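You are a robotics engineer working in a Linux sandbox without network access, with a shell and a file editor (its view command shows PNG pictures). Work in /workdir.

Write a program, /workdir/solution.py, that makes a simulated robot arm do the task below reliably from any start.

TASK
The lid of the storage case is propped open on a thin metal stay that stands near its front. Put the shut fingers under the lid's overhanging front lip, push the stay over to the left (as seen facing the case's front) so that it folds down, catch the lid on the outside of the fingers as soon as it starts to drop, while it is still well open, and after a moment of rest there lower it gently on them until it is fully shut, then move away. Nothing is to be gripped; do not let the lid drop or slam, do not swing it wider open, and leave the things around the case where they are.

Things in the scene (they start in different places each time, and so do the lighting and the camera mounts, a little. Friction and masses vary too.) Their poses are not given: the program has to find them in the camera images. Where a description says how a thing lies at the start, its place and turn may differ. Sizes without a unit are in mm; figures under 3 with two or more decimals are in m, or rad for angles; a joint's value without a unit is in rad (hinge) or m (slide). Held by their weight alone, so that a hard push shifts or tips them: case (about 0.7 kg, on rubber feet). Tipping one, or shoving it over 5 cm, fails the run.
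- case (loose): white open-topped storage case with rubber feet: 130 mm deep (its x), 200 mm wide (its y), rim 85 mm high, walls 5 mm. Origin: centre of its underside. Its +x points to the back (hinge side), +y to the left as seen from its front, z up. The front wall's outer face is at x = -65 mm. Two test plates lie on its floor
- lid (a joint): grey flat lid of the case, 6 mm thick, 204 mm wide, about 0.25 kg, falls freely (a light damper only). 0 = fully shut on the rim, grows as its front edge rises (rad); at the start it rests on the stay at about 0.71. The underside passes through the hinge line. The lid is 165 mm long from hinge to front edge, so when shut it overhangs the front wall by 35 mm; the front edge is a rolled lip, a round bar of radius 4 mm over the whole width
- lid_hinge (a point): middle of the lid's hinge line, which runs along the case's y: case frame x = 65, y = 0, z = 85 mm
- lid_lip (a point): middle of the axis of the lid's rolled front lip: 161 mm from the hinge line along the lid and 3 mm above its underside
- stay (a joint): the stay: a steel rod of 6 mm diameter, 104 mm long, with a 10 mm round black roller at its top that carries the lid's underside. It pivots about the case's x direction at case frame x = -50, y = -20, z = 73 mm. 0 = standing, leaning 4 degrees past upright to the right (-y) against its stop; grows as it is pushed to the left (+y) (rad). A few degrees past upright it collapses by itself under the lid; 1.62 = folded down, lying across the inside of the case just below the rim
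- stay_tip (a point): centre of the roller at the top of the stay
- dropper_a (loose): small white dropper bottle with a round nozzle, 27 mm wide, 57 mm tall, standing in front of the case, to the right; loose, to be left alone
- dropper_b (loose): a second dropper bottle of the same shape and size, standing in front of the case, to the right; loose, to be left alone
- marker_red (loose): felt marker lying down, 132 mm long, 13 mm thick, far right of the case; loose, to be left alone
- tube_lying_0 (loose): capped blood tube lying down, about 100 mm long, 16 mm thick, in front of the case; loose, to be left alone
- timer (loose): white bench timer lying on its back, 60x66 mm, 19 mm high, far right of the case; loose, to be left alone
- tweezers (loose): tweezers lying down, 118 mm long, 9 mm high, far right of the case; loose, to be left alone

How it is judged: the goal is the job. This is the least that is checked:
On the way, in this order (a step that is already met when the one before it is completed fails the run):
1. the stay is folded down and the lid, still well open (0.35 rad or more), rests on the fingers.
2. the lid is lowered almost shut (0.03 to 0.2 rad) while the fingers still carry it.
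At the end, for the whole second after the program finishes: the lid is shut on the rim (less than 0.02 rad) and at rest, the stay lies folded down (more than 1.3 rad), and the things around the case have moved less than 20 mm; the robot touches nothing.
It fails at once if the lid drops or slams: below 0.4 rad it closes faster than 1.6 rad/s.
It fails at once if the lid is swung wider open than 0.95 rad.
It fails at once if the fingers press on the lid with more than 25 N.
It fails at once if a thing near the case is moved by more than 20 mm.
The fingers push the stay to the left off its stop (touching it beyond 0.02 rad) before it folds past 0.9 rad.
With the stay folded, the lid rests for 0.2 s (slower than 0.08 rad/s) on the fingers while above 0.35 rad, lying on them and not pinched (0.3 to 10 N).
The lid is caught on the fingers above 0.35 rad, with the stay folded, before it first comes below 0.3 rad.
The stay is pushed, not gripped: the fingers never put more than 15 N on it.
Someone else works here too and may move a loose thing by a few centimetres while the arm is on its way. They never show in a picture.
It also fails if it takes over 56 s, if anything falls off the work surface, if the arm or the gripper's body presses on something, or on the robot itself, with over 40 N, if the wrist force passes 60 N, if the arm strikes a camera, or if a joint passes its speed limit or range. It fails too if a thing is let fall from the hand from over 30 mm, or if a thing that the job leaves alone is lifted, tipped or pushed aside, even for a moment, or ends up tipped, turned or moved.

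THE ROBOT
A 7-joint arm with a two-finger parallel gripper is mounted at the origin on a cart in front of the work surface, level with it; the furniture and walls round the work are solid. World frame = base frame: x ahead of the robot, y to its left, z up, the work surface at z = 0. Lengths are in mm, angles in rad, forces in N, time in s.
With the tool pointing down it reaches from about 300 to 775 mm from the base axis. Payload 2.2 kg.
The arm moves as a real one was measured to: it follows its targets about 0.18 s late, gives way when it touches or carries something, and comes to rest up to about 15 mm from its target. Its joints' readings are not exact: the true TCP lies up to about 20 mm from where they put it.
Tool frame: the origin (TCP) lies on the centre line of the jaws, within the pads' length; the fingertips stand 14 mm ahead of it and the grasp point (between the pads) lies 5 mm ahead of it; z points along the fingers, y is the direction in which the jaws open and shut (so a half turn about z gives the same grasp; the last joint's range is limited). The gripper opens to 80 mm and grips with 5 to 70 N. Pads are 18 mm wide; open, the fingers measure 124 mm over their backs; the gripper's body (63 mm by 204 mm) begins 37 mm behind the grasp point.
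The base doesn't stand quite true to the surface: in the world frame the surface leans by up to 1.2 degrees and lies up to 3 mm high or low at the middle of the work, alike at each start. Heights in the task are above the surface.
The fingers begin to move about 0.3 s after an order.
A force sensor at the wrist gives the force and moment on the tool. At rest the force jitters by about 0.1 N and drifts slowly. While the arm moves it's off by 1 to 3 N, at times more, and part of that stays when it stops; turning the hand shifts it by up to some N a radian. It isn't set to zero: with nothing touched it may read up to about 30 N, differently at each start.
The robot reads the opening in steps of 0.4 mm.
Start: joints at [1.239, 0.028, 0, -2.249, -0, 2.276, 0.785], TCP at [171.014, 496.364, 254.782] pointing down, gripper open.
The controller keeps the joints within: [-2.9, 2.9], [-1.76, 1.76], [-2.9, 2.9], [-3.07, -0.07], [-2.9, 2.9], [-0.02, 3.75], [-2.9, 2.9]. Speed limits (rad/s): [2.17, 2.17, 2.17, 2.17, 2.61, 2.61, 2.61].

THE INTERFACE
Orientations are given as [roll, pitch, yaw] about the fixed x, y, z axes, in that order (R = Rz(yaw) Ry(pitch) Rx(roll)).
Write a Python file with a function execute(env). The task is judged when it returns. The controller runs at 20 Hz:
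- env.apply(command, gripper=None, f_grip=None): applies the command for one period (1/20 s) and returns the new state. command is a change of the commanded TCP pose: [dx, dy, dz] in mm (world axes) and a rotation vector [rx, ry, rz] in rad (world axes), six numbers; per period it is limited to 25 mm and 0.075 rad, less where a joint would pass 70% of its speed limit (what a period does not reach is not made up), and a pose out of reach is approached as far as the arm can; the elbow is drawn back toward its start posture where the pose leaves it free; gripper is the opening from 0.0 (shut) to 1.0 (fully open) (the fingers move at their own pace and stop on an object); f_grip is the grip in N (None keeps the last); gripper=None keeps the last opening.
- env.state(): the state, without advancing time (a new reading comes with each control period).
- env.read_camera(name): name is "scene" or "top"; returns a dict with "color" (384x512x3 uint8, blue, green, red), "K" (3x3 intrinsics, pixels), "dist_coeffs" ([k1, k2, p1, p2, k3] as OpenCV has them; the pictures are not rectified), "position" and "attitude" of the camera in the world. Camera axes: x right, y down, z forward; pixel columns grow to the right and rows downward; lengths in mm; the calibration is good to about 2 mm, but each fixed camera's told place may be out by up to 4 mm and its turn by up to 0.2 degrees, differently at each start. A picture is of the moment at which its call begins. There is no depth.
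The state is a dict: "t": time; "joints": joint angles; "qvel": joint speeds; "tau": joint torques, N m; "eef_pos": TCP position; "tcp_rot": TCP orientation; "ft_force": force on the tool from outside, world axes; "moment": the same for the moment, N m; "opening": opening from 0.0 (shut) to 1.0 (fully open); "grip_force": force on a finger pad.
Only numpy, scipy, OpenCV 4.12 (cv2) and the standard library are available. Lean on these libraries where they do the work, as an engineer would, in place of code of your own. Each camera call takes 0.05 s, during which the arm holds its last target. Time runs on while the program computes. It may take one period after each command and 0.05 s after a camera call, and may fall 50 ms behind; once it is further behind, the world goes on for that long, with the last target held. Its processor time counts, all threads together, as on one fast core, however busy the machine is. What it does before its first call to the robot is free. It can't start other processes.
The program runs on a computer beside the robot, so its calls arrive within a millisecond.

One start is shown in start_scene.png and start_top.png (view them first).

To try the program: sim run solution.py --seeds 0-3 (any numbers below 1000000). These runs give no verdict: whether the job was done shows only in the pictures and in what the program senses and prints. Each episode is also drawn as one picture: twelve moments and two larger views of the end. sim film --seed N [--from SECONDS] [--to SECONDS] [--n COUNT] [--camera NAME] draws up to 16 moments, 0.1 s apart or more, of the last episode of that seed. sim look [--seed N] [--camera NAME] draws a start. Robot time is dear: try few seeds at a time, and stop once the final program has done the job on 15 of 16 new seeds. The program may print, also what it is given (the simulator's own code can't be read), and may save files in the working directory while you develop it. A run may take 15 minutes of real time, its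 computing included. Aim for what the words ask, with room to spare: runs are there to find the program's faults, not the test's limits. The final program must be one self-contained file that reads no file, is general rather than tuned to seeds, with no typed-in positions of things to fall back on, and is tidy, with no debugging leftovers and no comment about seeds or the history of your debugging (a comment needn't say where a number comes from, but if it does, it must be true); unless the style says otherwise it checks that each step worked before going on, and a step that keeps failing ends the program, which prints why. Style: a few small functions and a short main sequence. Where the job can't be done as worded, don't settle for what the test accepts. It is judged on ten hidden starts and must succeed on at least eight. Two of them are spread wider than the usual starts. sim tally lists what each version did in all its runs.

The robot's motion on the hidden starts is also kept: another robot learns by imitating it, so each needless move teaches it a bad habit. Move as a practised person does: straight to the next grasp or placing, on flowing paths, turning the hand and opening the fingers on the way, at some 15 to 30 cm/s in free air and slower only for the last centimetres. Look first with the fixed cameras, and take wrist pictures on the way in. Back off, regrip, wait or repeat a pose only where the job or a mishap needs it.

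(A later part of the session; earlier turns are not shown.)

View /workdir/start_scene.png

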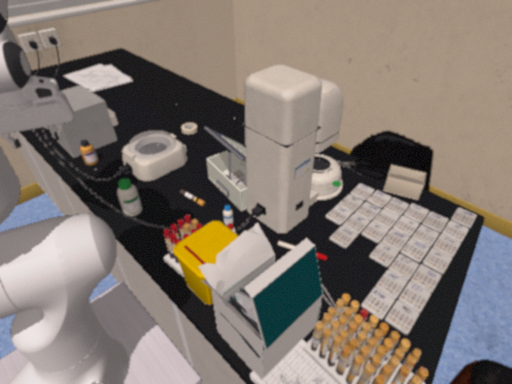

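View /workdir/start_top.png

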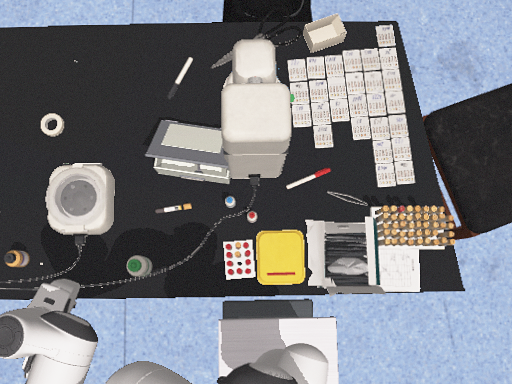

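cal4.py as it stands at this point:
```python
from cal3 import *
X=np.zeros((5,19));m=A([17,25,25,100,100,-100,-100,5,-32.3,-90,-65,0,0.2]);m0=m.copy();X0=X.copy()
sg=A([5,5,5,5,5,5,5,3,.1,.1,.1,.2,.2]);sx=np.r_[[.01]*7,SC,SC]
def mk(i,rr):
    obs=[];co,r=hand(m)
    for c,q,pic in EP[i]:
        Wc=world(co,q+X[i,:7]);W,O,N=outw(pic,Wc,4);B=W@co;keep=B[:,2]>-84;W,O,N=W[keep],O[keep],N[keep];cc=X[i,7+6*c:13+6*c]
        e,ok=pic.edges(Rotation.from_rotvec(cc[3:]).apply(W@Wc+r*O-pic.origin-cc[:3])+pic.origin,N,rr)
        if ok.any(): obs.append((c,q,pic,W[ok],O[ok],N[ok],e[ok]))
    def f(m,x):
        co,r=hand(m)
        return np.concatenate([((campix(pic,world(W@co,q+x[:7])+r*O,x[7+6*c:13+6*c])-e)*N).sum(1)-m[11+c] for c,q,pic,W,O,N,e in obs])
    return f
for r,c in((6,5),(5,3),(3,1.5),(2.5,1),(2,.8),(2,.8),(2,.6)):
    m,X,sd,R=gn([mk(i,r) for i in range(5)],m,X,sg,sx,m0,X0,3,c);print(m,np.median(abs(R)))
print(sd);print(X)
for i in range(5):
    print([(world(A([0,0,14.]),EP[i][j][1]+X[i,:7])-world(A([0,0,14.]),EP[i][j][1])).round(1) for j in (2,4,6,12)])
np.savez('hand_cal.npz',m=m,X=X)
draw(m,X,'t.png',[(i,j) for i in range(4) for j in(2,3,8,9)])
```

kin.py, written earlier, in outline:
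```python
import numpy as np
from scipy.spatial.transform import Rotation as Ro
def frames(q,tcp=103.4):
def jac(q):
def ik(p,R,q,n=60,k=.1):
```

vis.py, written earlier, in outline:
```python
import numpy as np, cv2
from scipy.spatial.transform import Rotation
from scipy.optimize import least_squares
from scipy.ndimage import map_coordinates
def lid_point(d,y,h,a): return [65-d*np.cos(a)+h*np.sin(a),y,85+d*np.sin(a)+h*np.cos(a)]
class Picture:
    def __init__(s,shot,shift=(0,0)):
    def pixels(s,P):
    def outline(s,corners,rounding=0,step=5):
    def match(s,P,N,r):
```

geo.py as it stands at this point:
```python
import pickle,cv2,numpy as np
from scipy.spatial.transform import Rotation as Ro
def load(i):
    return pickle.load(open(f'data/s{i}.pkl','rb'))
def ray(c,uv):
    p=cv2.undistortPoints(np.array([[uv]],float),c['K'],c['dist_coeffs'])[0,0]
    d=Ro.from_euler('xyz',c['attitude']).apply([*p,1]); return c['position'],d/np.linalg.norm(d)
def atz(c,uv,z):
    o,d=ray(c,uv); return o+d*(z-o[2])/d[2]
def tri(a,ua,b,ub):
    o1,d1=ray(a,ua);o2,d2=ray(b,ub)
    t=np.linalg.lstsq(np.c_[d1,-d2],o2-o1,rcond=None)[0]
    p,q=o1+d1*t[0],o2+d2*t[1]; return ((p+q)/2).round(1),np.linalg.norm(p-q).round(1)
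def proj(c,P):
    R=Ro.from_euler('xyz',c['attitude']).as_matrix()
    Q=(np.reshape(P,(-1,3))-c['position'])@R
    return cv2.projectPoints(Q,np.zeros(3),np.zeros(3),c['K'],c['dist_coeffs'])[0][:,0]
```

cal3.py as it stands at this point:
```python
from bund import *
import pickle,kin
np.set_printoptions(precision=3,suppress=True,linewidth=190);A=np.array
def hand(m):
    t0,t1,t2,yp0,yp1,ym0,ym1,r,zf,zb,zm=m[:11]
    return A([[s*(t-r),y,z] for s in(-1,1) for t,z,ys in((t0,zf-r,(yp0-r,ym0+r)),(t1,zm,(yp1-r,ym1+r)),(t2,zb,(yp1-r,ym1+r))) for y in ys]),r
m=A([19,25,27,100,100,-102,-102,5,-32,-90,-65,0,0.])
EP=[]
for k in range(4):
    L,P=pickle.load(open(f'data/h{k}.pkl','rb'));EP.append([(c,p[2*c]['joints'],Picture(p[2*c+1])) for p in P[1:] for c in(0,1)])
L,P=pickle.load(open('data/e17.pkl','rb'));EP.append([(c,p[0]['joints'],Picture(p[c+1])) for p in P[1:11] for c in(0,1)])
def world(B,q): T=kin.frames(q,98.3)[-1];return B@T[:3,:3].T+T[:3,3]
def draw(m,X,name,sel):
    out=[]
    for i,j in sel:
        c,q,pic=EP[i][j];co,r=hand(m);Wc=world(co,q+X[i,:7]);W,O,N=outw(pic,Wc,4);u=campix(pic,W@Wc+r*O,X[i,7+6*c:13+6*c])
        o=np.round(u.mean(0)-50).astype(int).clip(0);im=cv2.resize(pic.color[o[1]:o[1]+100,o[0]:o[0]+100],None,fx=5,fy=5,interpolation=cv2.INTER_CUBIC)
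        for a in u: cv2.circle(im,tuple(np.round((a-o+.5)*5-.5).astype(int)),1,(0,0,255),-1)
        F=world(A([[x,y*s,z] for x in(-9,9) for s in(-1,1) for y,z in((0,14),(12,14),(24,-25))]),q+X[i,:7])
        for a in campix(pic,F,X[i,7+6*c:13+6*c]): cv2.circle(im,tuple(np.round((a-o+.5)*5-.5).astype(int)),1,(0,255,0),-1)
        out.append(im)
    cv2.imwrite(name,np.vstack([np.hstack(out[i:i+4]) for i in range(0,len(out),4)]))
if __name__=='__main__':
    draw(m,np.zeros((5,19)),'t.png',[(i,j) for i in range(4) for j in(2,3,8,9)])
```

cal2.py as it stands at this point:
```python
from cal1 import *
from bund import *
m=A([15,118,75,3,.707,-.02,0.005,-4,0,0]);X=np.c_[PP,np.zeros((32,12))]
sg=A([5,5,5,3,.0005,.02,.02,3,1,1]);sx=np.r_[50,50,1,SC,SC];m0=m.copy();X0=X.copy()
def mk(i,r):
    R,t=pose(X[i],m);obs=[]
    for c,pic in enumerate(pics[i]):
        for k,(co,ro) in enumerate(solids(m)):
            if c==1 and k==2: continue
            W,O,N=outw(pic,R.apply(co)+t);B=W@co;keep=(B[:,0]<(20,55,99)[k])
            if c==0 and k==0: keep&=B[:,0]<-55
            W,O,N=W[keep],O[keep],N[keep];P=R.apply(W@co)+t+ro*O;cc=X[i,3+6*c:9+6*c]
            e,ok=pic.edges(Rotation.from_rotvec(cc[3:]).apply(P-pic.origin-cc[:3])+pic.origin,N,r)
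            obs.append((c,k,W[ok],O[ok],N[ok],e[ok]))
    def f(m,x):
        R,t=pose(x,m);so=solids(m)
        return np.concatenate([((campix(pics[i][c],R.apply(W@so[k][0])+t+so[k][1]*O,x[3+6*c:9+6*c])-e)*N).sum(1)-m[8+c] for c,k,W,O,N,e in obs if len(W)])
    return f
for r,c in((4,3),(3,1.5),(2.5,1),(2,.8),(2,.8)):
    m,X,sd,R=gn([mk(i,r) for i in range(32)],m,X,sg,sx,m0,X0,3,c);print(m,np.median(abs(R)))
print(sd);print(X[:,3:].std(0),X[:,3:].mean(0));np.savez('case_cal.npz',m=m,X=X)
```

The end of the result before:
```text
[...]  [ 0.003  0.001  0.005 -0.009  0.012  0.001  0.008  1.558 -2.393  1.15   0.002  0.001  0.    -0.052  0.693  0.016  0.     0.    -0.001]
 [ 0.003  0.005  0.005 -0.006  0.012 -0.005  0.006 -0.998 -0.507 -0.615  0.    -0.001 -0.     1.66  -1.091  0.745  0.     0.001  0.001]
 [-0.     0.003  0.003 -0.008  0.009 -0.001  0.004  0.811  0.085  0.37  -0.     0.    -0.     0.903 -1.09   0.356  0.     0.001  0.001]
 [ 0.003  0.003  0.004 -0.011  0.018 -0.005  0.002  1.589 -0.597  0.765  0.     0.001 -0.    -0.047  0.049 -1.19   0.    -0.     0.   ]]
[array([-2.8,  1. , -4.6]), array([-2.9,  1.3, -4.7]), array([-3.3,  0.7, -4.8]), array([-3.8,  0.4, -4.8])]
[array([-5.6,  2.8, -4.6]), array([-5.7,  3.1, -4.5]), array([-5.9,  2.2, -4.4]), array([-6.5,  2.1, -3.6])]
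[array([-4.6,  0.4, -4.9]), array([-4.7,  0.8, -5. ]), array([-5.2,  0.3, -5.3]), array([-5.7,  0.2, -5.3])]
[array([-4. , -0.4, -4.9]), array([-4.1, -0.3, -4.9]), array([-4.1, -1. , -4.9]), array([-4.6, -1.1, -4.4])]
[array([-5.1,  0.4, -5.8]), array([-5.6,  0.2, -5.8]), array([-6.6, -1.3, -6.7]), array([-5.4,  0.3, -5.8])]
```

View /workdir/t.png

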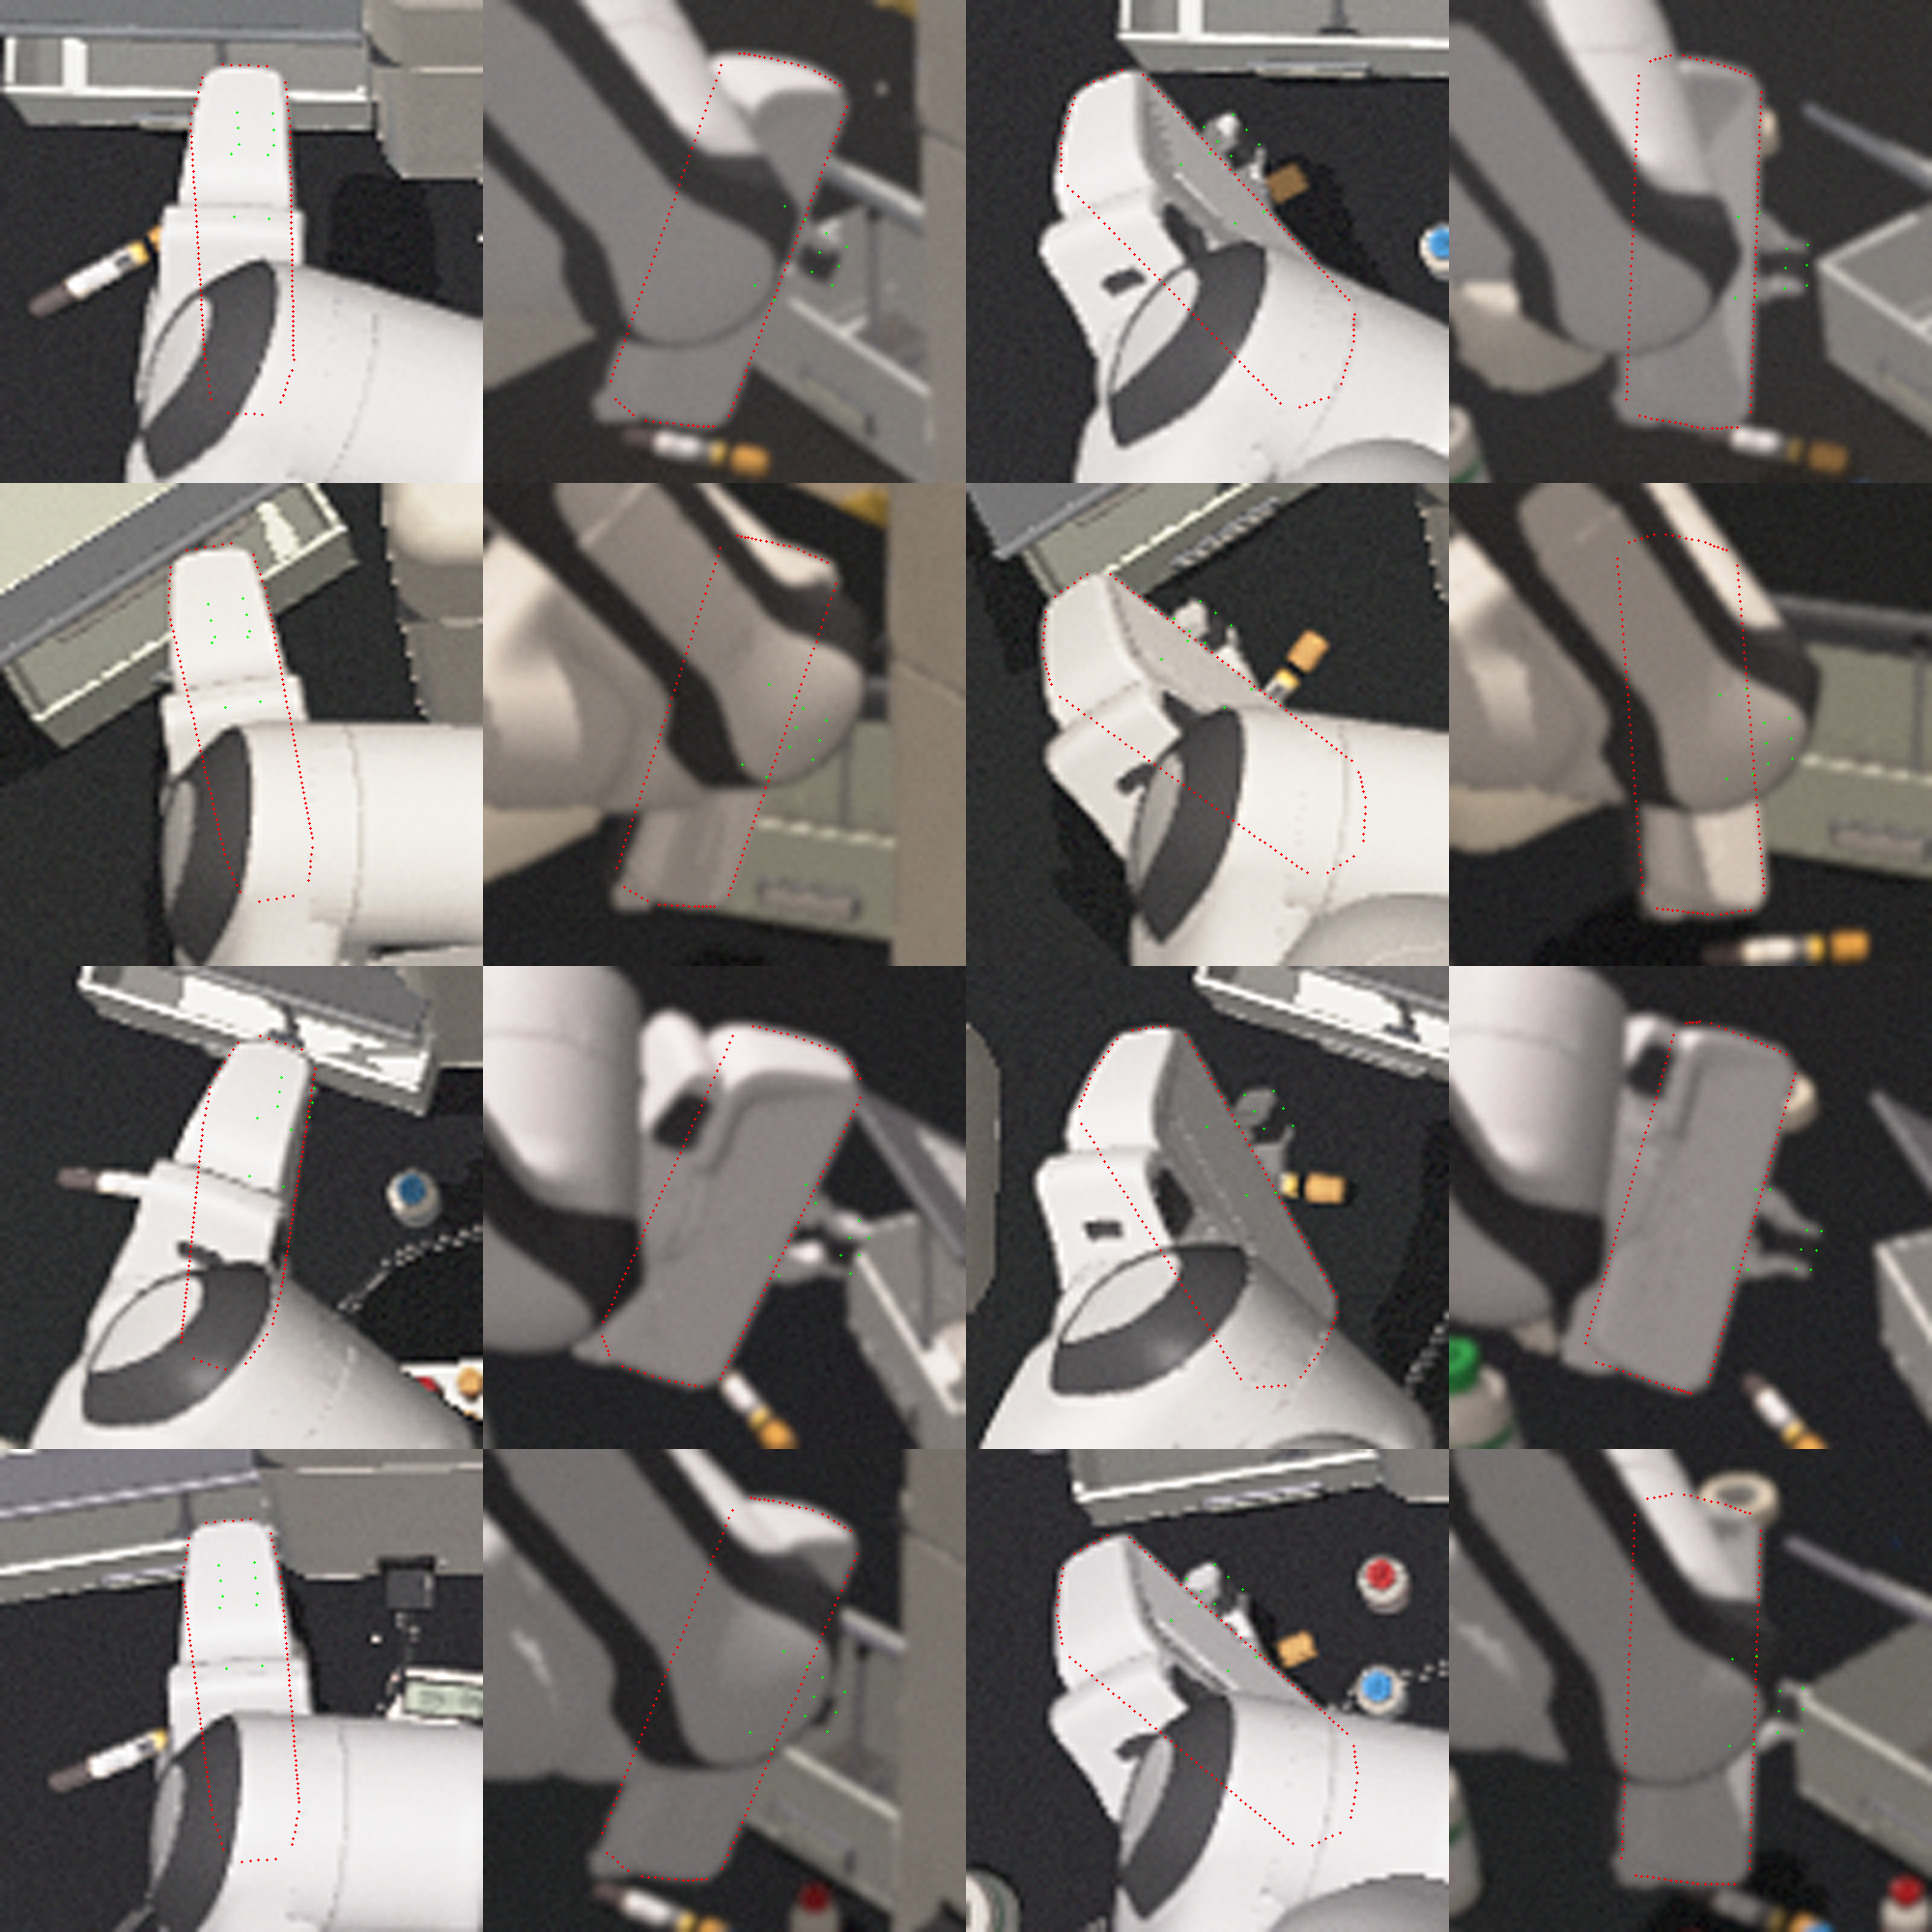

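```bash
cd /workdir; sed -i 's/,(t2,zb,(yp1-r,ym1+r)))/)/' cal3.py; python3 cal4.py | tail -14 | cut -c1-170
cat > des.py <<'E'
from kin import *
from vis import lid_point
np.set_printoptions(precision=1,suppress=True,linewidth=190);A=np.array;r=np.radians
def box(secs,n=9):
    P=[]
    for (z0,a0,b0),(z1,a1,b1) in zip(secs,secs[1:]):
        for u in np.linspace(0,1,12):
            z,a,b=z0+(z1-z0)*u,a0+(a1-a0)*u,b0+(b1-b0)*u
            for s in(-1,1):
                P+=[[s*a,y,z] for y in np.linspace(-b,b,n)]+[[x,s*b,z] for x in np.linspace(-a,a,5)]
    return A(P)
FING=box([(0,8.8,12.5),(-34,10.5,26),(-46,10.5,26)])
BODY=box([(-46,19,100),(-105,31,102)],81)
def lidd(P,a):
    d=(P[:,0]-65)*-np.cos(a)+(P[:,2]-85)*np.sin(a);h=(P[:,0]-65)*np.sin(a)+(P[:,2]-85)*np.cos(a)
    e=np.minimum(np.hypot(np.maximum(d-161,0),np.maximum(abs(h-3)-3,0)),np.hypot(d-161,h-3)-4)
    return np.hypot(np.maximum(e,0),np.maximum(abs(P[:,1])-102,0)).min()
def catch(F):
    a=.707
    while a>0 and lidd(F,a)>.4: a-=.003
    return a
def pts(tip,psi,ph,ro):
    R=toolR(psi,r(ph),r(ro));return FING@R.T+tip,BODY@R.T+tip
if __name__=='__main__':
  for psi in(0,-.2,-.4,-.6):
    for ph in(15,22,30):
        best=None
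        for x in np.arange(-56,-34,1.):
            for z in np.arange(140,168,1.):
                F,B=pts(A([x,0,z]),psi,ph,-90);g=lidd(F,.707)
                if g<3 or ((F[:,0]-65)*.65+(F[:,2]-85)*.76).max()>0 and z>160: continue
                o=F[:,0].max()+51
                if best and min(g,o)<=best[0]: continue
                a=catch(F);b=lidd(B,a);s=min(g,o,b)
                if not best or s>best[0]: best=(s,x,z,o,g,b,a*10,B[:,2].min())
        print(psi,ph,A(best))
E
python3 des.py
```

```text
[  18.501   22.569   25.      98.577   99.028  -99.945 -100.566    7.478  -32.279  -90.     -65.04     0.112    0.455] 0.3618886192779898
[  18.678   22.489   25.      98.848   99.288  -99.947 -100.347    7.234  -32.29   -90.     -65.031    0.086    0.347] 0.34912326184495
[  18.947   22.318   25.      99.185   99.49   -99.955 -100.113    7.041  -32.294  -90.     -65.021    0.047    0.274] 0.3461551224794305
[0.416 0.32  5.    0.415 0.46  0.486 0.512 0.796 0.098 0.1   0.099 0.123 0.108]
[[ 0.002  0.005  0.003 -0.005  0.009 -0.003  0.011 -0.183 -1.276  1.048  0.    -0.001  0.     0.987  0.306 -1.015  0.001  0.001  0.   ]
 [ 0.004  0.003  0.004 -0.008  0.013 -0.001  0.01   1.344 -2.358  1.077  0.002  0.001  0.    -0.449  0.786 -0.113  0.     0.    -0.001]
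 [ 0.003  0.005  0.005 -0.007  0.013 -0.006  0.005 -1.016 -0.763 -0.345  0.    -0.001 -0.     1.52  -1.287  0.547  0.     0.001  0.001]
 [-0.     0.002  0.002 -0.009  0.009 -0.002  0.004  0.557  0.002  0.276  0.     0.    -0.     0.88  -0.676  0.075  0.     0.     0.001]
 [ 0.004  0.005  0.004 -0.008  0.016 -0.007  0.004  1.806 -0.427  0.641  0.     0.002 -0.     0.345  0.581 -0.857  0.     0.     0.   ]]
[array([-3.1,  0.8, -4.6]), array([-3.2,  1. , -4.7]), array([-3.5,  0.4, -4.8]), array([-4. ,  0.2, -4.6])]
[array([-5.4,  3. , -5.4]), array([-5.5,  3.4, -5.3]), array([-5.8,  2.4, -5.1]), array([-6.5,  2.2, -4.5])]
[array([-4.8, -0. , -5.4]), array([-4.8,  0.3, -5.4]), array([-5.3, -0.2, -5.8]), array([-5.9, -0.4, -5.9])]
[array([-4.5, -0.7, -4.8]), array([-4.6, -0.6, -4.9]), array([-4.6, -1.4, -4.8]), array([-5. , -1.5, -4.2])]
[array([-4.5,  0.9, -5.6]), array([-4.8,  0.6, -5.5]), array([-6. , -0.7, -6.4]), array([-4.7,  0.8, -5.6])]
0 15 [ 11.8 -42.  146.   12.2  11.8  11.8   6.3  61.3]
0 22 [ 10.7 -45.  144.   10.7  11.8  10.8   6.3  68.5]
0 30 [  9.  -48.  143.    9.2   9.    9.6   6.5  79.4]
-0.2 15 [ 10.9 -45.  148.   10.9  11.2  11.4   6.3  63.3]
-0.2 22 [  9.8 -47.  146.   10.3  10.1   9.8   6.4  70.5]
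-0.2 30 [  8.  -50.  144.    8.9   8.    8.3   6.6  80.4]
-0.4 15 [  9.4 -48.  150.    9.4  10.2   9.7   6.4  65.3]
-0.4 22 [  8.5 -50.  148.    8.7   8.5   8.7   6.6  72.5]
-0.4 30 [  7.  -53.  145.    7.2   7.3   7.    6.6  81.4]
-0.6 15 [  7.3 -51.  153.    7.6   7.3   7.8   6.6  68.3]
-0.6 22 [  6.6 -53.  150.    6.8   6.6   6.6   6.6  74.5]
-0.6 30 [  5.1 -56.  147.    5.1   5.8   5.5   6.7  83.4]
```

```bash
cd /workdir; cat > des2.py <<'E'
from des import *
np.set_printoptions(precision=2)
def wall(P): return np.hypot(np.hypot(np.maximum(-65-P[:,0],0),np.maximum(P[:,2]-85,0)),np.maximum(abs(P[:,1])-100,0)).min()
def show(psi0,psi1,y1,mid,end,ph1):
    a=A([-47+13*psi0,5,144-8*psi0]);print('psi',psi0,psi1,'y1',y1,' u tip lid | body-lid, under-lip, finger-wall, body-wall, low, low(y<15)')
    for u in np.linspace(0,1,11):
        tip=(1-u)**2*a+2*u*(1-u)*A([mid[0],y1*.8,mid[1]])+u*u*A([end[0],y1,end[1]])
        F,B=pts(tip,psi0+(psi1-psi0)*u,27+(ph1-27)*u,-90-90*u);an=max(0,catch(F))
        print('  %.1f'%u,tip.round(),'%.2f |'%an,A([lidd(B,an),161-np.hypot(F[:,0]-65,F[:,2]-85).min(),wall(F),wall(B),B[:,2].min(),B[B[:,1]<15,2].min()]).round())
show(0,0,50,(-78,118),(-85,60),45)
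show(-.35,-.2,60,(-78,118),(-85,60),45)
show(-.55,-.4,75,(-78,118),(-85,60),45)
E
python3 des2.py
```

```text
psi 0 0 y1 50  u tip lid | body-lid, under-lip, finger-wall, body-wall, low, low(y<15)
  0.0 [-47.   5. 144.] 0.65 | [11. 34. 48. 57. 76. 76.]
  0.1 [-53.  12. 138.] 0.61 | [11. 32. 41. 61. 71. 71.]
  0.2 [-58.  18. 132.] 0.57 | [12. 30. 35. 64. 69. 69.]
  0.3 [-63.  24. 126.] 0.52 | [11. 29. 29. 66. 68. 68.]
  0.4 [-68.  29. 118.] 0.47 | [10. 28. 23. 67. 68. 68.]
  0.5 [-72.  34. 110.] 0.42 | [ 9. 28. 20. 66. 69. 69.]
  0.6 [-76.  38. 101.] 0.36 | [ 9. 26. 18. 64. 71. 71.]
  0.7 [-79.  42.  92.] 0.28 | [ 8. 25. 15. 61. 73. 73.]
  0.8 [-81.  45.  82.] 0.21 | [ 8. 23. 10. 56. 76. 76.]
  0.9 [-83.  48.  71.] 0.12 | [ 9. 20. 11. 50. 78. 78.]
  1.0 [-85.  50.  60.] 0.02 | [13. 16. 14. 44. 79. 79.]
psi -0.35 -0.2 y1 60  u tip lid | body-lid, under-lip, finger-wall, body-wall, low, low(y<15)
  0.0 [-52.   5. 147.] 0.66 | [ 9. 32. 51. 52. 79. 90.]
  0.1 [-57.  13. 141.] 0.61 | [ 8. 30. 44. 59. 74. 79.]
  0.2 [-61.  21. 134.] 0.56 | [ 6. 30. 37. 64. 71. 78.]
  0.3 [-66.  28. 127.] 0.52 | [ 4. 29. 30. 66. 69. 76.]
  0.4 [-70.  34. 119.] 0.48 | [ 2. 28. 25. 66. 69. 73.]
  0.5 [-73.  40. 111.] 0.43 | [ 0. 27. 22. 63. 70. 70.]
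  0.6 [-76.  45. 102.] 0.37 | [ 3. 27. 18. 59. 71. 71.]
  0.7 [-79.  50.  92.] 0.30 | [ 5. 26. 13. 52. 73. 73.]
  0.8 [-81.  54.  82.] 0.23 | [ 4. 24.  9. 49. 76. 76.]
  0.9 [-83.  57.  71.] 0.15 | [ 4. 22.  9. 44. 78. 78.]
  1.0 [-85.  60.  60.] 0.06 | [ 5. 18. 11. 37. 79. 79.]
psi -0.55 -0.4 y1 75  u tip lid | body-lid, under-lip, finger-wall, body-wall, low, low(y<15)
  0.0 [-54.   5. 148.] 0.67 | [  7.  31.  52.  47.  80. 151.]
  0.1 [-59.  16. 142.] 0.63 | [  5.  29.  45.  55.  75. 201.]
Traceback (most recent call last):
  File "/workdir/des2.py", line 12, in <module>
    show(-.55,-.4,75,(-78,118),(-85,60),45)
    ~~~~^^^^^^^^^^^^^^^^^^^^^^^^^^^^^^^^^^^
  File "/workdir/des2.py", line 9, in show
    print('  %.1f'%u,tip.round(),'%.2f |'%an,A([lidd(B,an),161-np.hypot(F[:,0]-65,F[:,2]-85).min(),wall(F),wall(B),B[:,2].min(),B[B[:,1]<15,2].min()]).round())
                                                                                                                                ~~~~~~~~~~~~~~~~~~^^
ValueError: zero-size array to reduction operation minimum which has no identity
```

```bash
cd /workdir; cat > des3.py <<'E'
from des import *
import des
from multiprocessing import Pool
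np.set_printoptions(precision=2)
def wall(P): return np.hypot(np.hypot(np.maximum(-65-P[:,0],0),np.maximum(P[:,2]-85,0)),np.maximum(abs(P[:,1])-100,0)).min()
def catch2(F):
    lo,hi=-.2,.707
    rad=np.hypot(F[:,0]-65,F[:,2]-85);an=np.arctan2(F[:,2]-85,65-F[:,0])
    c=np.where(rad<157,an,-9).max()
    w=abs(rad-161)<4
    return max(c,(an[w]+np.sqrt(16-(rad[w]-161)**2)/161-3/161).max() if w.any() else -9)
def table(psi0,y1,mx,mz,ex,ez,ph1,k):
    o=[]
    for u in np.linspace(0,1,11):
        tip=(1-u)**2*A([-47,5,144])+2*u*(1-u)*A([mx,y1,mz])+u*u*A([ex,y1,ez])
        psi=min(0,psi0+(tip[1]+52)/570);tip=tip+[k*psi,0,-8*psi*(1-u)]
        F,B=pts(tip,psi,27+(ph1-27)*u,-90-90*u);an=catch2(F)
        o.append([u,*tip,psi,an,lidd(B,max(an,0)),161-np.hypot(F[:,0]-65,F[:,2]-85).min(),wall(F),B[:,2].min()])
    return A(o)
def job(g):
    T=np.vstack([table(p,*g) for p in(0,-.4)]);return g,T[:,6].min(),T[T[:,5]>0,7].min(),T[:,8].min(),T[:,9].min(),T[[10,21],5]
if __name__=='__main__':
    G=[(y1,mx,mz,ex,55,ph,15) for y1 in (50,65) for mx in(-80,-88,-95) for mz in(110,122) for ex in(-84,-88) for ph in(40,45)]
    for g,*o in Pool(4).imap(job,G): print(g,A(o[:4]).round(1),o[4])
E
OMP_NUM_THREADS=1 python3 des3.py
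```

```text
(50, -80, 110, -84, 55, 40, 15) [ 2.5 18.3  8.9 60. ] [-0.03 -0.01]
(50, -80, 110, -84, 55, 45, 15) [ 1.  15.5  8.2 63.1] [-0.    0.01]
(50, -80, 110, -88, 55, 40, 15) [ 3.5 15.  11.4 60. ] [-0.05 -0.04]
(50, -80, 110, -88, 55, 45, 15) [ 2.1 15.6 10.7 63.1] [-0.03 -0.02]
(50, -80, 122, -84, 55, 40, 15) [ 4.6 18.4 10.  65.8] [-0.03 -0.01]
(50, -80, 122, -84, 55, 45, 15) [ 3.3 15.5  9.2 68.9] [-0.    0.01]
(50, -80, 122, -88, 55, 40, 15) [ 5.7 15.2 12.3 65.8] [-0.05 -0.04]
(50, -80, 122, -88, 55, 45, 15) [ 4.1 15.8 11.5 68.9] [-0.03 -0.02]
(50, -88, 110, -84, 55, 40, 15) [ 6.  16.8 11.4 60. ] [-0.03 -0.01]
(50, -88, 110, -84, 55, 45, 15) [ 4.4 15.5 10.7 63.1] [-0.    0.01]
(50, -88, 110, -88, 55, 40, 15) [ 7.3 13.6 14.  60. ] [-0.05 -0.04]
(50, -88, 110, -88, 55, 45, 15) [ 5.6 14.2 13.3 63.1] [-0.03 -0.02]
(50, -88, 122, -84, 55, 40, 15) [ 7.6 17.  12.3 65.8] [-0.03 -0.01]
(50, -88, 122, -84, 55, 45, 15) [ 6.2 15.5 11.5 68.9] [-0.    0.01]
(50, -88, 122, -88, 55, 40, 15) [ 9.2 13.7 14.7 65.8] [-0.05 -0.04]
(50, -88, 122, -88, 55, 45, 15) [ 7.5 14.3 13.9 68.9] [-0.03 -0.02]
(50, -95, 110, -84, 55, 40, 15) [ 7.6 15.6 13.3 60. ] [-0.03 -0.01]
(50, -95, 110, -84, 55, 45, 15) [ 6.7 15.5 12.8 63.1] [-0.    0.01]
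(50, -95, 110, -88, 55, 40, 15) [ 9.2 12.3 16.2 60. ] [-0.05 -0.04]
(50, -95, 110, -88, 55, 45, 15) [ 9.2 12.9 15.5 63.1] [-0.03 -0.02]
(50, -95, 122, -84, 55, 40, 15) [ 7.6 15.4 13.3 65.8] [-0.03 -0.01]
(50, -95, 122, -84, 55, 45, 15) [ 6.7 15.5 12.8 68.9] [-0.    0.01]
(50, -95, 122, -88, 55, 40, 15) [ 9.2 12.5 16.8 65.8] [-0.05 -0.04]
(50, -95, 122, -88, 55, 45, 15) [ 9.4 13.1 16.1 68.9] [-0.03 -0.02]
(65, -80, 110, -84, 55, 40, 15) [ 4.  18.4  8.9 60. ] [-0.03 -0.01]
(65, -80, 110, -84, 55, 45, 15) [ 2.7 15.6  8.2 63.1] [-0.    0.01]
(65, -80, 110, -88, 55, 40, 15) [ 4.8 15.2 11.4 60. ] [-0.05 -0.04]
(65, -80, 110, -88, 55, 45, 15) [ 3.5 15.8 10.7 63.1] [-0.03 -0.02]
(65, -80, 122, -84, 55, 40, 15) [ 6.2 18.6 10.  65.8] [-0.03 -0.01]
(65, -80, 122, -84, 55, 45, 15) [ 4.9 15.6  9.2 68.9] [-0.    0.01]
(65, -80, 122, -88, 55, 40, 15) [ 7.1 15.3 12.3 65.8] [-0.05 -0.04]
(65, -80, 122, -88, 55, 45, 15) [ 5.8 15.9 11.5 68.9] [-0.03 -0.02]
(65, -88, 110, -84, 55, 40, 15) [ 7.6 17.  11.4 60. ] [-0.03 -0.01]
(65, -88, 110, -84, 55, 45, 15) [ 6.2 15.6 10.7 63.1] [-0.    0.01]
(65, -88, 110, -88, 55, 40, 15) [ 8.6 13.7 14.  60. ] [-0.05 -0.04]
(65, -88, 110, -88, 55, 45, 15) [ 7.3 14.3 13.3 63.1] [-0.03 -0.02]
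(65, -88, 122, -84, 55, 40, 15) [ 9.2 17.1 12.3 65.8] [-0.03 -0.01]
(65, -88, 122, -84, 55, 45, 15) [ 7.5 15.6 11.5 68.9] [-0.    0.01]
(65, -88, 122, -88, 55, 40, 15) [ 9.7 13.9 14.7 65.8] [-0.05 -0.04]
(65, -88, 122, -88, 55, 45, 15) [ 9.7 14.5 13.9 68.9] [-0.03 -0.02]
(65, -95, 110, -84, 55, 40, 15) [ 9.2 15.7 13.3 60. ] [-0.03 -0.01]
(65, -95, 110, -84, 55, 45, 15) [ 7.5 15.6 12.8 63.1] [-0.    0.01]
(65, -95, 110, -88, 55, 40, 15) [ 9.7 12.5 16.2 60. ] [-0.05 -0.04]
(65, -95, 110, -88, 55, 45, 15) [ 9.7 13.1 15.5 63.1] [-0.03 -0.02]
(65, -95, 122, -84, 55, 40, 15) [ 9.2 15.7 13.3 65.8] [-0.03 -0.01]
(65, -95, 122, -84, 55, 45, 15) [ 7.5 15.6 12.8 68.9] [-0.    0.01]
(65, -95, 122, -88, 55, 40, 15) [ 9.7 12.6 16.8 65.8] [-0.05 -0.04]
(65, -95, 122, -88, 55, 45, 15) [ 9.7 13.2 16.1 68.9] [-0.03 -0.02]
```

```bash
cd /workdir; cat > solution.py <<'E'
"""Trip the stay of the storage case, catch the lid on the shut fingers and lower it.

The hand goes in on edge (jaws one above the other), so that its wide body needs no room
beside the case, and rolls flat while it lowers the lid, so that it stays above the bottles.
A hand pose is [x, y, z of the fingertips, heading, pitch below level, roll]; mm, rad, s.
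"""
import cv2
import numpy as np
from scipy.interpolate import BPoly, interp1d
from scipy.ndimage import map_coordinates
from scipy.optimize import least_squares
from scipy.spatial.transform import Rotation
from scipy.stats import trapezoid

PERIOD = 0.05
TIP = np.array([0, 0, 14.0])                      # fingertips in the tool frame
LEAN = Rotation.from_rotvec([-0.018, 0.010, 0])   # lean of the work surface, measured by camera
PROPPED = 0.707                                   # lid angle on the stay
ON_EDGE, FLAT = (0.47, -np.pi / 2), (0.79, -np.pi)   # (pitch, roll) of the hand

# Fingertip places in the case frame.
STAND_OFF = (-118, -53, 180)
BESIDE_STAY = (-47, -53, 144)
CATCH = (-47, 5, 144)


class Failure(Exception):
    """A step did not work; the text says why."""


class Picture:
    """One camera picture, for comparing with the outlines of solids brighter than their ground."""
    MARGIN = 120

    def __init__(self, shot, correction=0):
        self.K, self.k1 = shot["K"], shot["dist_coeffs"][0]
        self.origin = shot["position"] + correction
        self.axes = Rotation.from_euler("xyz", shot["attitude"]).as_matrix()
        grey = cv2.cvtColor(shot["color"], cv2.COLOR_BGR2GRAY).astype(np.float32)
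        self.grey = cv2.GaussianBlur(grey, (0, 0), 0.6)
        gx, gy = (cv2.Sobel(cv2.GaussianBlur(np.sqrt(grey), (0, 0), 1), -1, i, 1 - i) for i in (1, 0))
        self.slopes = [np.pad(g / (cv2.magnitude(gx, gy) + 2), self.MARGIN) for g in (gx, gy)]

    def pixels(self, points):
        local = (points - self.origin) @ self.axes
        uv = local[..., :2] / local[..., 2:]
        return uv * (1 + self.k1 * (uv * uv).sum(-1, keepdims=True)) * self.K[0, 0] + self.K[:2, 2]

    def outline(self, solids, step=5):
        """Points on the solids' outlines, leaving out their backs, and the inward pixel normals."""
        points, normals = [], []
        for corners, rounding in solids:
            uv = self.pixels(corners)
            ring = cv2.convexHull(uv.astype(np.float32), returnPoints=False)[:, 0]
            for i, j in zip(ring, np.roll(ring, -1)):
                edge, (du, dv) = corners[j] - corners[i], uv[j] - uv[i]
                if min(i, j) < 4 and np.hypot(du, dv) > 3:
                    share = np.arange(step / 2, np.linalg.norm(edge), step) / np.linalg.norm(edge)
                    out = np.cross(edge, corners[i] - self.origin)
                    points += list(corners[i] + np.outer(share, edge) + rounding * out / np.linalg.norm(out))
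                    normals += [np.array([-dv, du]) / np.hypot(du, dv)] * len(share)
        return np.array(points), np.array(normals)

    def match(self, points, normals, shifts):
        """How well the outline fits the picture (at most 1) for each shift of it in space."""
        middle = points.mean(0)
        moved = np.rint(self.pixels(middle + shifts) - self.pixels(middle)).astype(int)
        r = abs(moved).max()
        score = np.zeros((2 * r + 1, 2 * r + 1), np.float32)
        for (u, v), normal in zip(np.rint(self.pixels(points)).astype(int) + self.MARGIN, normals):
            for slope, weight in zip(self.slopes, normal):
                cv2.scaleAdd(slope[v - r:v + r + 1, u - r:u + r + 1], weight / len(points), score, score)
        return score[moved[:, 1] + r, moved[:, 0] + r]

    def edges(self, points, normals, reach):
        """The strongest edge within reach (pixels) of each outline point, and whether there is one."""
        along = np.arange(-reach - 0.75, reach + 0.8, 0.25)
        uv = self.pixels(points)[:, None] + normals[:, None] * along[:, None]
        grey = map_coordinates(self.grey, [uv[..., 1], uv[..., 0]], order=1)
        rise = grey[:, 6:] - grey[:, :-6]
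        best = rise.argmax(1)
        return uv[np.arange(len(uv)), best + 3], (best > 0) & (best < rise.shape[1] - 1) & (rise.max(1) > 8)


def grid(*half_sizes, step):
    return np.stack(np.meshgrid(*(np.arange(-h, h + 1, step) for h in half_sizes)), -1).reshape(-1, 3)


def in_world(case, points):
    """Case-frame points in the world; case is [x, y, z, yaw]."""
    return (LEAN * Rotation.from_euler("z", case[3])).apply(points) + case[:3]


def case_solids(case, angle=PROPPED):
    """The box, the lid and the lid's pale panel as (corners with the front four first, rounding)."""
    def on_lid(depths, half_width, height):
        return [(65 - d * np.cos(angle) + height * np.sin(angle), y, 85 + d * np.sin(angle) + height * np.cos(angle))
                for d in depths for y in (-half_width, half_width)]
    box = [(x, y, z) for x in (-65, 65) for y in (-100, 100) for z in (3.5, 85)]
    solids = (box, 0), (on_lid((162, 150, 3), 99, 3), 3), (on_lid((117.7, 15), 75, 6.3), 0)
    return [(in_world(case, corners), rounding) for corners, rounding in solids]


def refine(pictures, solids, shift, pivot, spread):
    """The small move [shift, rotation vector about pivot] that lays the solids on the pictures' edges."""
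    outlines = [(picture, *picture.outline(solids)) for picture in pictures]
    move = np.r_[shift, 0, 0, 0]

    def moved(points, move):
        return Rotation.from_rotvec(move[3:]).apply(points - pivot) + pivot + move[:3]

    for reach in (3, 2, 2):
        found = [picture.edges(moved(points, move), normals, reach) for picture, points, normals in outlines]

        def misfit(move):
            gaps = [((picture.pixels(moved(points, move)) - uv) * normals).sum(1)[seen]
                    for (picture, points, normals), (uv, seen) in zip(outlines, found)]
            return np.r_[np.arcsinh(2 * np.concatenate(gaps)) / 2, move / spread]
        move = least_squares(misfit, move, x_scale=spread, method="lm", ftol=1e-3).x
    return move


def find_case(top, near=None):
    """The case's pose from the top picture: anywhere within the arm's reach, or near an earlier pose."""
    stages = [(40, 0.1, 0.04)] if near is None else []
    stages = [(180, 0.9, 0.075), (12, 0.08, 0.04)] if near is None else [(75, 0.3, 0.05)]
    case = np.array([560.0, 230, -5, 0]) if near is None else near
    for span, turn, turn_step in stages:
        shifts, turned = grid(span, span, 0, step=3), []
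        for yaw in np.arange(-turn, turn + 0.01, turn_step):
            scores = top.match(*top.outline(case_solids(case + [0, 0, 0, yaw]), step=12), shifts)
            turned.append((scores.max(), *shifts[scores.argmax()], yaw))
        score, *change = max(turned)
        case = case + change
    if score < 0.25:
        raise Failure(f"the case with its lid propped open is not to be seen (match {score:.2f})")
    move = refine([top], case_solids(case), np.zeros(3), case[:3], [20, 20, 0.01, 1e-4, 1e-4, 0.2])
    return case + move[[0, 1, 2, 5]]


def find_shift(pictures, solids, span, pivot, spread):
    """How far the solids are seen from where they are thought to be, and how well they then match."""
    shifts = grid(span, span, span, step=2)
    scores = np.mean([picture.match(*picture.outline(solids), shifts) for picture in pictures], 0)
    best = np.argmax(scores - 0.002 * np.linalg.norm(shifts, axis=1))
    return refine(pictures, solids, shifts[best], pivot, spread)[:3], scores[best]


def scene_correction(scene, case):
    """The shift of the scene camera that makes it agree with the top camera about the case."""
    shift, score = find_shift([scene], case_solids(case)[:2], 16, case[:3], [6, 6, 6, 1e-4, 1e-4, 1e-4])
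    if score < 0.15:
        raise Failure(f"the scene camera does not see the case (match {score:.2f})")
    return -shift


def hand_error(pictures, state):
    """Where the cameras see the fingertips, less where the joint readings put them."""
    turn = Rotation.from_euler("xyz", state["tcp_rot"])
    body = [(x, y, z) for half, z in ((11.9, -39.3), (15.3, -88)) for x in (-half, half) for y in (-92.7, 92.7)]
    tip = turn.apply(TIP) + state["eef_pos"]
    shift, score = find_shift(pictures, [(turn.apply(body) + state["eef_pos"], 7)], 26, tip, [15] * 3 + [0.015] * 3)
    if score < 0.15:
        raise Failure(f"the hand is not to be seen (match {score:.2f})")
    return shift


def lid_angle(pictures, case):
    angles = np.arange(0, 0.8, 0.0125)
    scores = [sum(picture.match(*picture.outline(case_solids(case, angle)[1:], step=8), np.zeros((1, 3)))[0]
                  for picture in pictures) for angle in angles]
    return angles[np.argmax(scores)]


def attitude(pose):
    return Rotation.from_euler("ZYXZ"[:2], [pose[3], pose[4] - np.pi / 2]) * Rotation.from_euler("XZ", [np.pi, pose[5]])


def hand_pose(case, place, tilt):
    """The pose with the fingertips at a case-frame place, pointing as squarely at the case as the wrist allows."""
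    x, y, _ = in_world(case, place)
    skew = max(0, case[3] - (np.arctan2(y, x) - 0.18))   # joint 5 needs the hand turned right of the arm's line
    return np.r_[in_world(case, np.add(place, [-14 * skew, 0, 0])), case[3] - skew, tilt]


class Arm:
    """Follows smooth paths with the fingers shut, trimming the command against joint friction."""
    LAG, GAIN, RATE = 0.21, 0.5, 3.5

    def __init__(self, env):
        state = env.state()
        self.env, self.sum = env, np.zeros(6)
        self.sent = state["eef_pos"], Rotation.from_euler("xyz", state["tcp_rot"])
        self.pose = np.r_[self.sent[0] + self.sent[1].apply(TIP), state["tcp_rot"][2] + ON_EDGE[1], np.pi / 2, ON_EDGE[1]]
        self.past = [(state["t"] - 1, self.pose), (state["t"], self.pose)]

    def step(self, pose):
        state = self.env.state()
        self.pose = pose
        self.past = self.past[-10:] + [(state["t"] + PERIOD, pose)]
        due = interp1d(*zip(*self.past), axis=0)(state["t"] - self.LAG)
        turn = Rotation.from_euler("xyz", state["tcp_rot"])
        error = np.r_[due[:3] - state["eef_pos"] - turn.apply(TIP), (attitude(due) * turn.inv()).as_rotvec()]
        if abs(pose - due).max() > 1e-3:
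            self.sum += self.RATE * PERIOD * error
        trim = self.sum + self.GAIN * error
        turn = Rotation.from_rotvec(trim[3:]) * attitude(pose)
        tcp = pose[:3] + trim[:3] - turn.apply(TIP)
        command = np.r_[tcp - self.sent[0], (turn * self.sent[1].inv()).as_rotvec()]
        self.sent = tcp, turn
        return self.env.apply(command, gripper=0.0, f_grip=20)

    def move(self, *legs, force_limit=np.inf):
        """Run legs (seconds, Bezier control poses...), each flowing into the next; False if stopped by a push."""
        overlap = 0.3
        times = np.arange(PERIOD, sum(leg[0] - overlap for leg in legs) + overlap + PERIOD / 2, PERIOD)
        path, start = self.pose, self.pose
        for seconds, *poses in legs:
            curve = BPoly(np.array([start, *poses])[:, None], [0, 1])
            path = path + curve(trapezoid.cdf(times / seconds, 0.3, 0.7)) - start
            times, start = times - (seconds - overlap), poses[-1]
        free = self.env.state()["ft_force"]
        return all(np.linalg.norm(self.step(pose)["ft_force"] - free) < force_limit for pose in path)

    def rest(self, seconds):
        self.move((seconds, self.pose))


def look(env, name, correction=0):
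    return Picture(env.read_camera(name), correction)


def approach(arm, case):
    end = hand_pose(case, STAND_OFF, ON_EDGE)
    via = np.r_[end[:3] - attitude(end).apply([0, 0, 60]), arm.pose[3], ON_EDGE]
    arm.move((2.7, via, end))


def trip_stay(arm, case):
    """Slide in under the lip, sweep the stay over to the left and rest where the lid lands."""
    beside = hand_pose(case, BESIDE_STAY, ON_EDGE)
    via = beside - np.r_[attitude(beside).apply([0, 0, 45]), 0, 0, 0]
    arm.move((1.2, via, beside), (1.3, hand_pose(case, CATCH, ON_EDGE)), force_limit=8)
    arm.rest(0.5)


def lower_lid(arm, case):
    """Follow the lip's arc down while rolling flat, then slip out from under it and draw away."""
    y = min(75, 25 + 120 * (case[3] - arm.pose[3]))   # a skewed hand must pass the lid's left corner
    via = hand_pose(case, (-90, y, 128), np.mean([ON_EDGE, FLAT], 0))
    low, out, away = (hand_pose(case, (x, y, z), FLAT) for x, z in ((-86, 56), (-150, 62), (-170, 200)))
    arm.move((3.0, via, low), (1.3, out, away))


def close_case(env):
    arm = Arm(env)
    top, scene = look(env, "top"), look(env, "scene")
    case = find_case(top)
    correction = scene_correction(scene, case)
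    approach(arm, case)
    for _ in range(3):
        state, top, scene = env.state(), look(env, "top"), look(env, "scene", correction)
        case = find_case(top, near=case)
        aim = case - np.r_[hand_error([top, scene], state), 0]
        trip_stay(arm, aim)
        angle = lid_angle([look(env, "top")], case)
        print(case, aim - case, correction, angle)
        break
    lower_lid(arm, aim)
    print(lid_angle([look(env, "top"), look(env, "scene", correction)], case))


def execute(env):
    try:
        close_case(env)
    except Failure as reason:
        print("Stopped:", reason)
E
cat > tv.py <<'E'
import solution as S,numpy as np,pickle,time
from geo import load
np.set_printoptions(precision=2,suppress=True,linewidth=190)
X=np.load('case_cal.npz')['X'];om=S.Picture.match;mx=[]
def m(s,*a): r=om(s,*a);mx.append(r.max());return r
S.Picture.match=m
for i in range(32):
    d=load(i);t=time.process_time();top=S.Picture(d['top'][0]);sc=S.Picture(d['scene'][0]);mx.clear();c=S.find_case(top);s1=max(mx);t1=time.process_time();k=S.scene_correction(sc,c);s2=mx[-1];t2=time.process_time()
    print(i,c,c[[0,1,3]]-X[i,:3],k,'%.2f %.2f'%(s1,s2),'t %.2f %.2f'%(t1-t,t2-t1),S.lid_angle([top],c),'%.2f'%(time.process_time()-t2))
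for i in range(4):
    L,P=pickle.load(open(f'data/h{i}.pkl','rb'));c=S.find_case(S.Picture(P[0][1]));k=S.scene_correction(S.Picture(P[0][3]),c)
    for p in P[1:5]:
        t=time.process_time();top=S.Picture(p[1]);c2=S.find_case(top,c);e=S.hand_error([top,S.Picture(p[3],k)],p[0]);print(i,c2-c,e,np.array(mx[-2:]),'%.2f'%(time.process_time()-t))
E
OMP_NUM_THREADS=1 python3 tv.py
```

```text
0 [634.02 236.97  -5.    -0.02] [ 0.82 -1.41  0.  ] [ 4.35 -0.76 -3.71] 0.48 0.55 t 0.08 0.01 0.7125 0.06
1 [634.58 292.13  -5.     0.56] [-3.31  1.44  0.  ] [-2.83  6.43 -1.76] 0.71 0.53 t 0.08 0.01 0.7125 0.06
2 [603.48 201.29  -5.    -0.33] [ 2.42 -2.8  -0.  ] [ 5.34 -5.03  1.49] 0.49 0.55 t 0.08 0.01 0.7125 0.06
3 [600.12 201.15  -5.     0.14] [-0.16 -1.1  -0.  ] [ 1.11 -1.14 -1.77] 0.47 0.55 t 0.08 0.01 0.7000000000000001 0.06
4 [631.57 265.93  -5.     0.15] [-5.62 25.35  0.  ] [-7.7  19.76  2.7 ] 0.44 0.51 t 0.08 0.01 0.7125 0.06
5 [562.63 296.16  -5.     0.4 ] [-1.89 -1.77 -0.  ] [ 0.1   1.49 -2.76] 0.70 0.62 t 0.08 0.01 0.7125 0.06
6 [607.06 272.76  -5.     0.21] [-1.72 -2.11 -0.  ] [ 0.81 -1.04 -3.64] 0.68 0.51 t 0.08 0.01 0.7125 0.06
7 [548.57 278.78  -5.    -0.24] [ 0.22 -1.79  0.  ] [ 0.22 -4.17  5.06] 0.65 0.59 t 0.08 0.01 0.7125 0.06
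8 [590.08 248.38  -5.     0.29] [-2.23 -0.79 -0.  ] [-2.34 -0.42 -2.59] 0.73 0.57 t 0.08 0.01 0.7125 0.05
9 [601.15 188.23  -5.     0.08] [ 3.27 -1.74  0.  ] [ 8.89 -1.07 -4.81] 0.49 0.57 t 0.08 0.01 0.7125 0.06
10 [644.13 200.94  -5.    -0.35] [-1.81 -1.5   0.  ] [-1.36 -2.32 -2.46] 0.43 0.49 t 0.08 0.01 0.7125 0.06
11 [566.77 219.4   -5.     0.09] [-1.93 -0.84 -0.  ] [ 0.36  0.41 -1.68] 0.54 0.58 t 0.08 0.01 0.7250000000000001 0.06
12 [553.61 231.86  -5.    -0.29] [-1.21 -0.42 -0.  ] [-2.36 -1.65  5.07] 0.49 0.54 t 0.08 0.01 0.7125 0.06
13 [598.01 241.45  -5.     0.4 ] [ 1.18 -0.93 -0.  ] [ 5.27  2.83 -4.43] 0.54 0.52 t 0.08 0.01 0.7125 0.06
14 [568.18 263.41  -5.     0.25] [-1.94 -0.73  0.  ] [-2.53 -0.1  -0.45] 0.62 0.56 t 0.08 0.01 0.55 0.06
15 [547.05 257.26  -5.    -0.18] [-2.89 -0.06  0.  ] [-3.03  0.85  1.74] 0.54 0.60 t 0.08 0.01 0.7125 0.06
16 [533.01 204.67  -5.     0.36] [-2.3  -2.63  0.  ] [-3.08 -3.28 -2.51] 0.62 0.61 t 0.08 0.01 0.7125 0.05
17 [582.55 315.27  -5.     0.25] [-2.64 -1.36  0.  ] [-0.36  2.69 -3.8 ] 0.69 0.50 t 0.08 0.01 0.7125 0.06
18 [655.2  205.34  -5.    -0.46] [-2.21  1.29  0.  ] [-4.16  0.36  3.36] 0.53 0.45 t 0.08 0.01 0.7125 0.06
19 [606.51 213.99  -5.    -0.41] [ 1.95  0.5  -0.  ] [ 4.04 -0.29  4.93] 0.46 0.49 t 0.08 0.01 0.7125 0.06
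20 [605.86 238.11  -5.     0.38] [-0.55 -1.48 -0.  ] [ 1.12  0.87 -4.92] 0.46 0.54 t 0.08 0.01 0.6875 0.06
21 [649.28 273.49  -5.    -0.19] [-0.69 -1.42 -0.  ] [ 2.95 -0.69 -4.71] 0.59 0.60 t 0.08 0.01 0.7125 0.06
22 [495.37 284.93  -5.     0.47] [ 0.74 -1.88 -0.  ] [ 3.77  0.69 -0.79] 0.66 0.51 t 0.08 0.01 0.7125 0.06
23 [566.59 226.17  -5.     0.02] [ 0.68 -3.31 -0.  ] [ 3.21 -4.69 -0.42] 0.53 0.58 t 0.08 0.01 0.7125 0.05
24 [579.14 252.45  -5.     0.34] [-1.19  2.5  -0.  ] [ 1.48  8.94 -0.27] 0.73 0.53 t 0.08 0.01 0.7125 0.05
25 [607.56 248.46  -5.     0.32] [-1.98  1.11  0.  ] [ 2.21  7.5  -2.89] 0.72 0.51 t 0.08 0.01 0.7125 0.06
26 [553.85 172.88  -5.    -0.16] [-0.58 -1.23 -0.01] [-1.05 -3.57  3.19] 0.41 0.53 t 0.08 0.01 0.5 0.06
27 [622.29 239.25  -5.     0.16] [ 1.06 -1.01  0.  ] [ 3.82 -0.31 -0.99] 0.54 0.55 t 0.08 0.01 0.7125 0.06
28 [574.47 204.27  -5.     0.25] [0.2  1.73 0.  ] [ 2.69  5.3  -2.41] 0.46 0.50 t 0.08 0.01 0.7125 0.06
29 [559.89 200.97  -5.     0.23] [-5.15  1.71 -0.  ] [-7.06  5.55 -3.2 ] 0.45 0.59 t 0.08 0.01 0.7000000000000001 0.06
30 [531.68 184.81  -5.    -0.12] [-4.26 -2.93 -0.  ] [-6.75 -5.76  1.04] 0.52 0.58 t 0.08 0.01 0.48750000000000004 0.06
31 [619.24 237.    -5.    -0.16] [ 0.96 -1.82 -0.  ] [ 4.81 -2.37  0.33] 0.63 0.55 t 0.07 0.01 0.7125 0.05
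0 [ 0.01 -0.    0.    0.  ] [ 1.44  1.   -8.28] [0.59 0.46] 0.04
0 [0.02 0.01 0.   0.  ] [ 0.75  0.55 -7.98] [0.57 0.45] 0.04
0 [-0.    0.02 -0.    0.  ] [-2.77  0.14 -4.74] [0.54 0.44] 0.04
0 [-0.05  0.05  0.   -0.  ] [  3.76   5.63 -11.31] [0.58 0.71] 0.04
1 [ 0.06  0.09 -0.    0.  ] [-10.44   5.62  -3.89] [0.82 0.44] 0.04
1 [ 0.06  0.06 -0.   -0.  ] [-10.13   5.86  -3.99] [0.8  0.43] 0.04
1 [ 0.01  0.02 -0.   -0.  ] [-10.61   4.81  -3.91] [0.5 0.4] 0.04
1 [-0.01  0.03 -0.    0.  ] [-9.51  4.41 -4.16] [0.6  0.53] 0.04
2 [ 0.1  -0.02  0.    0.  ] [ 0.93  1.05 -7.21] [0.54 0.72] 0.04
2 [0.07 0.   0.   0.  ] [ 0.49  1.16 -7.06] [0.53 0.72] 0.04
2 [ 0.06 -0.06  0.   -0.  ] [  5.63   7.07 -11.58] [0.47 0.65] 0.04
2 [ 0.02 -0.02  0.   -0.  ] [ 1.21  1.31 -8.81] [0.62 0.74] 0.04
3 [0.02 0.06 0.   0.  ] [-4.61 -0.86 -5.92] [0.85 0.51] 0.04
3 [0.02 0.07 0.   0.  ] [-4.42 -1.05 -5.92] [0.85 0.51] 0.04
3 [-0.02  0.06  0.    0.  ] [-3.83 -0.39 -7.23] [0.82 0.51] 0.04
3 [0.02 0.02 0.   0.  ] [-5.35 -2.88 -6.19] [0.68 0.72] 0.04
```

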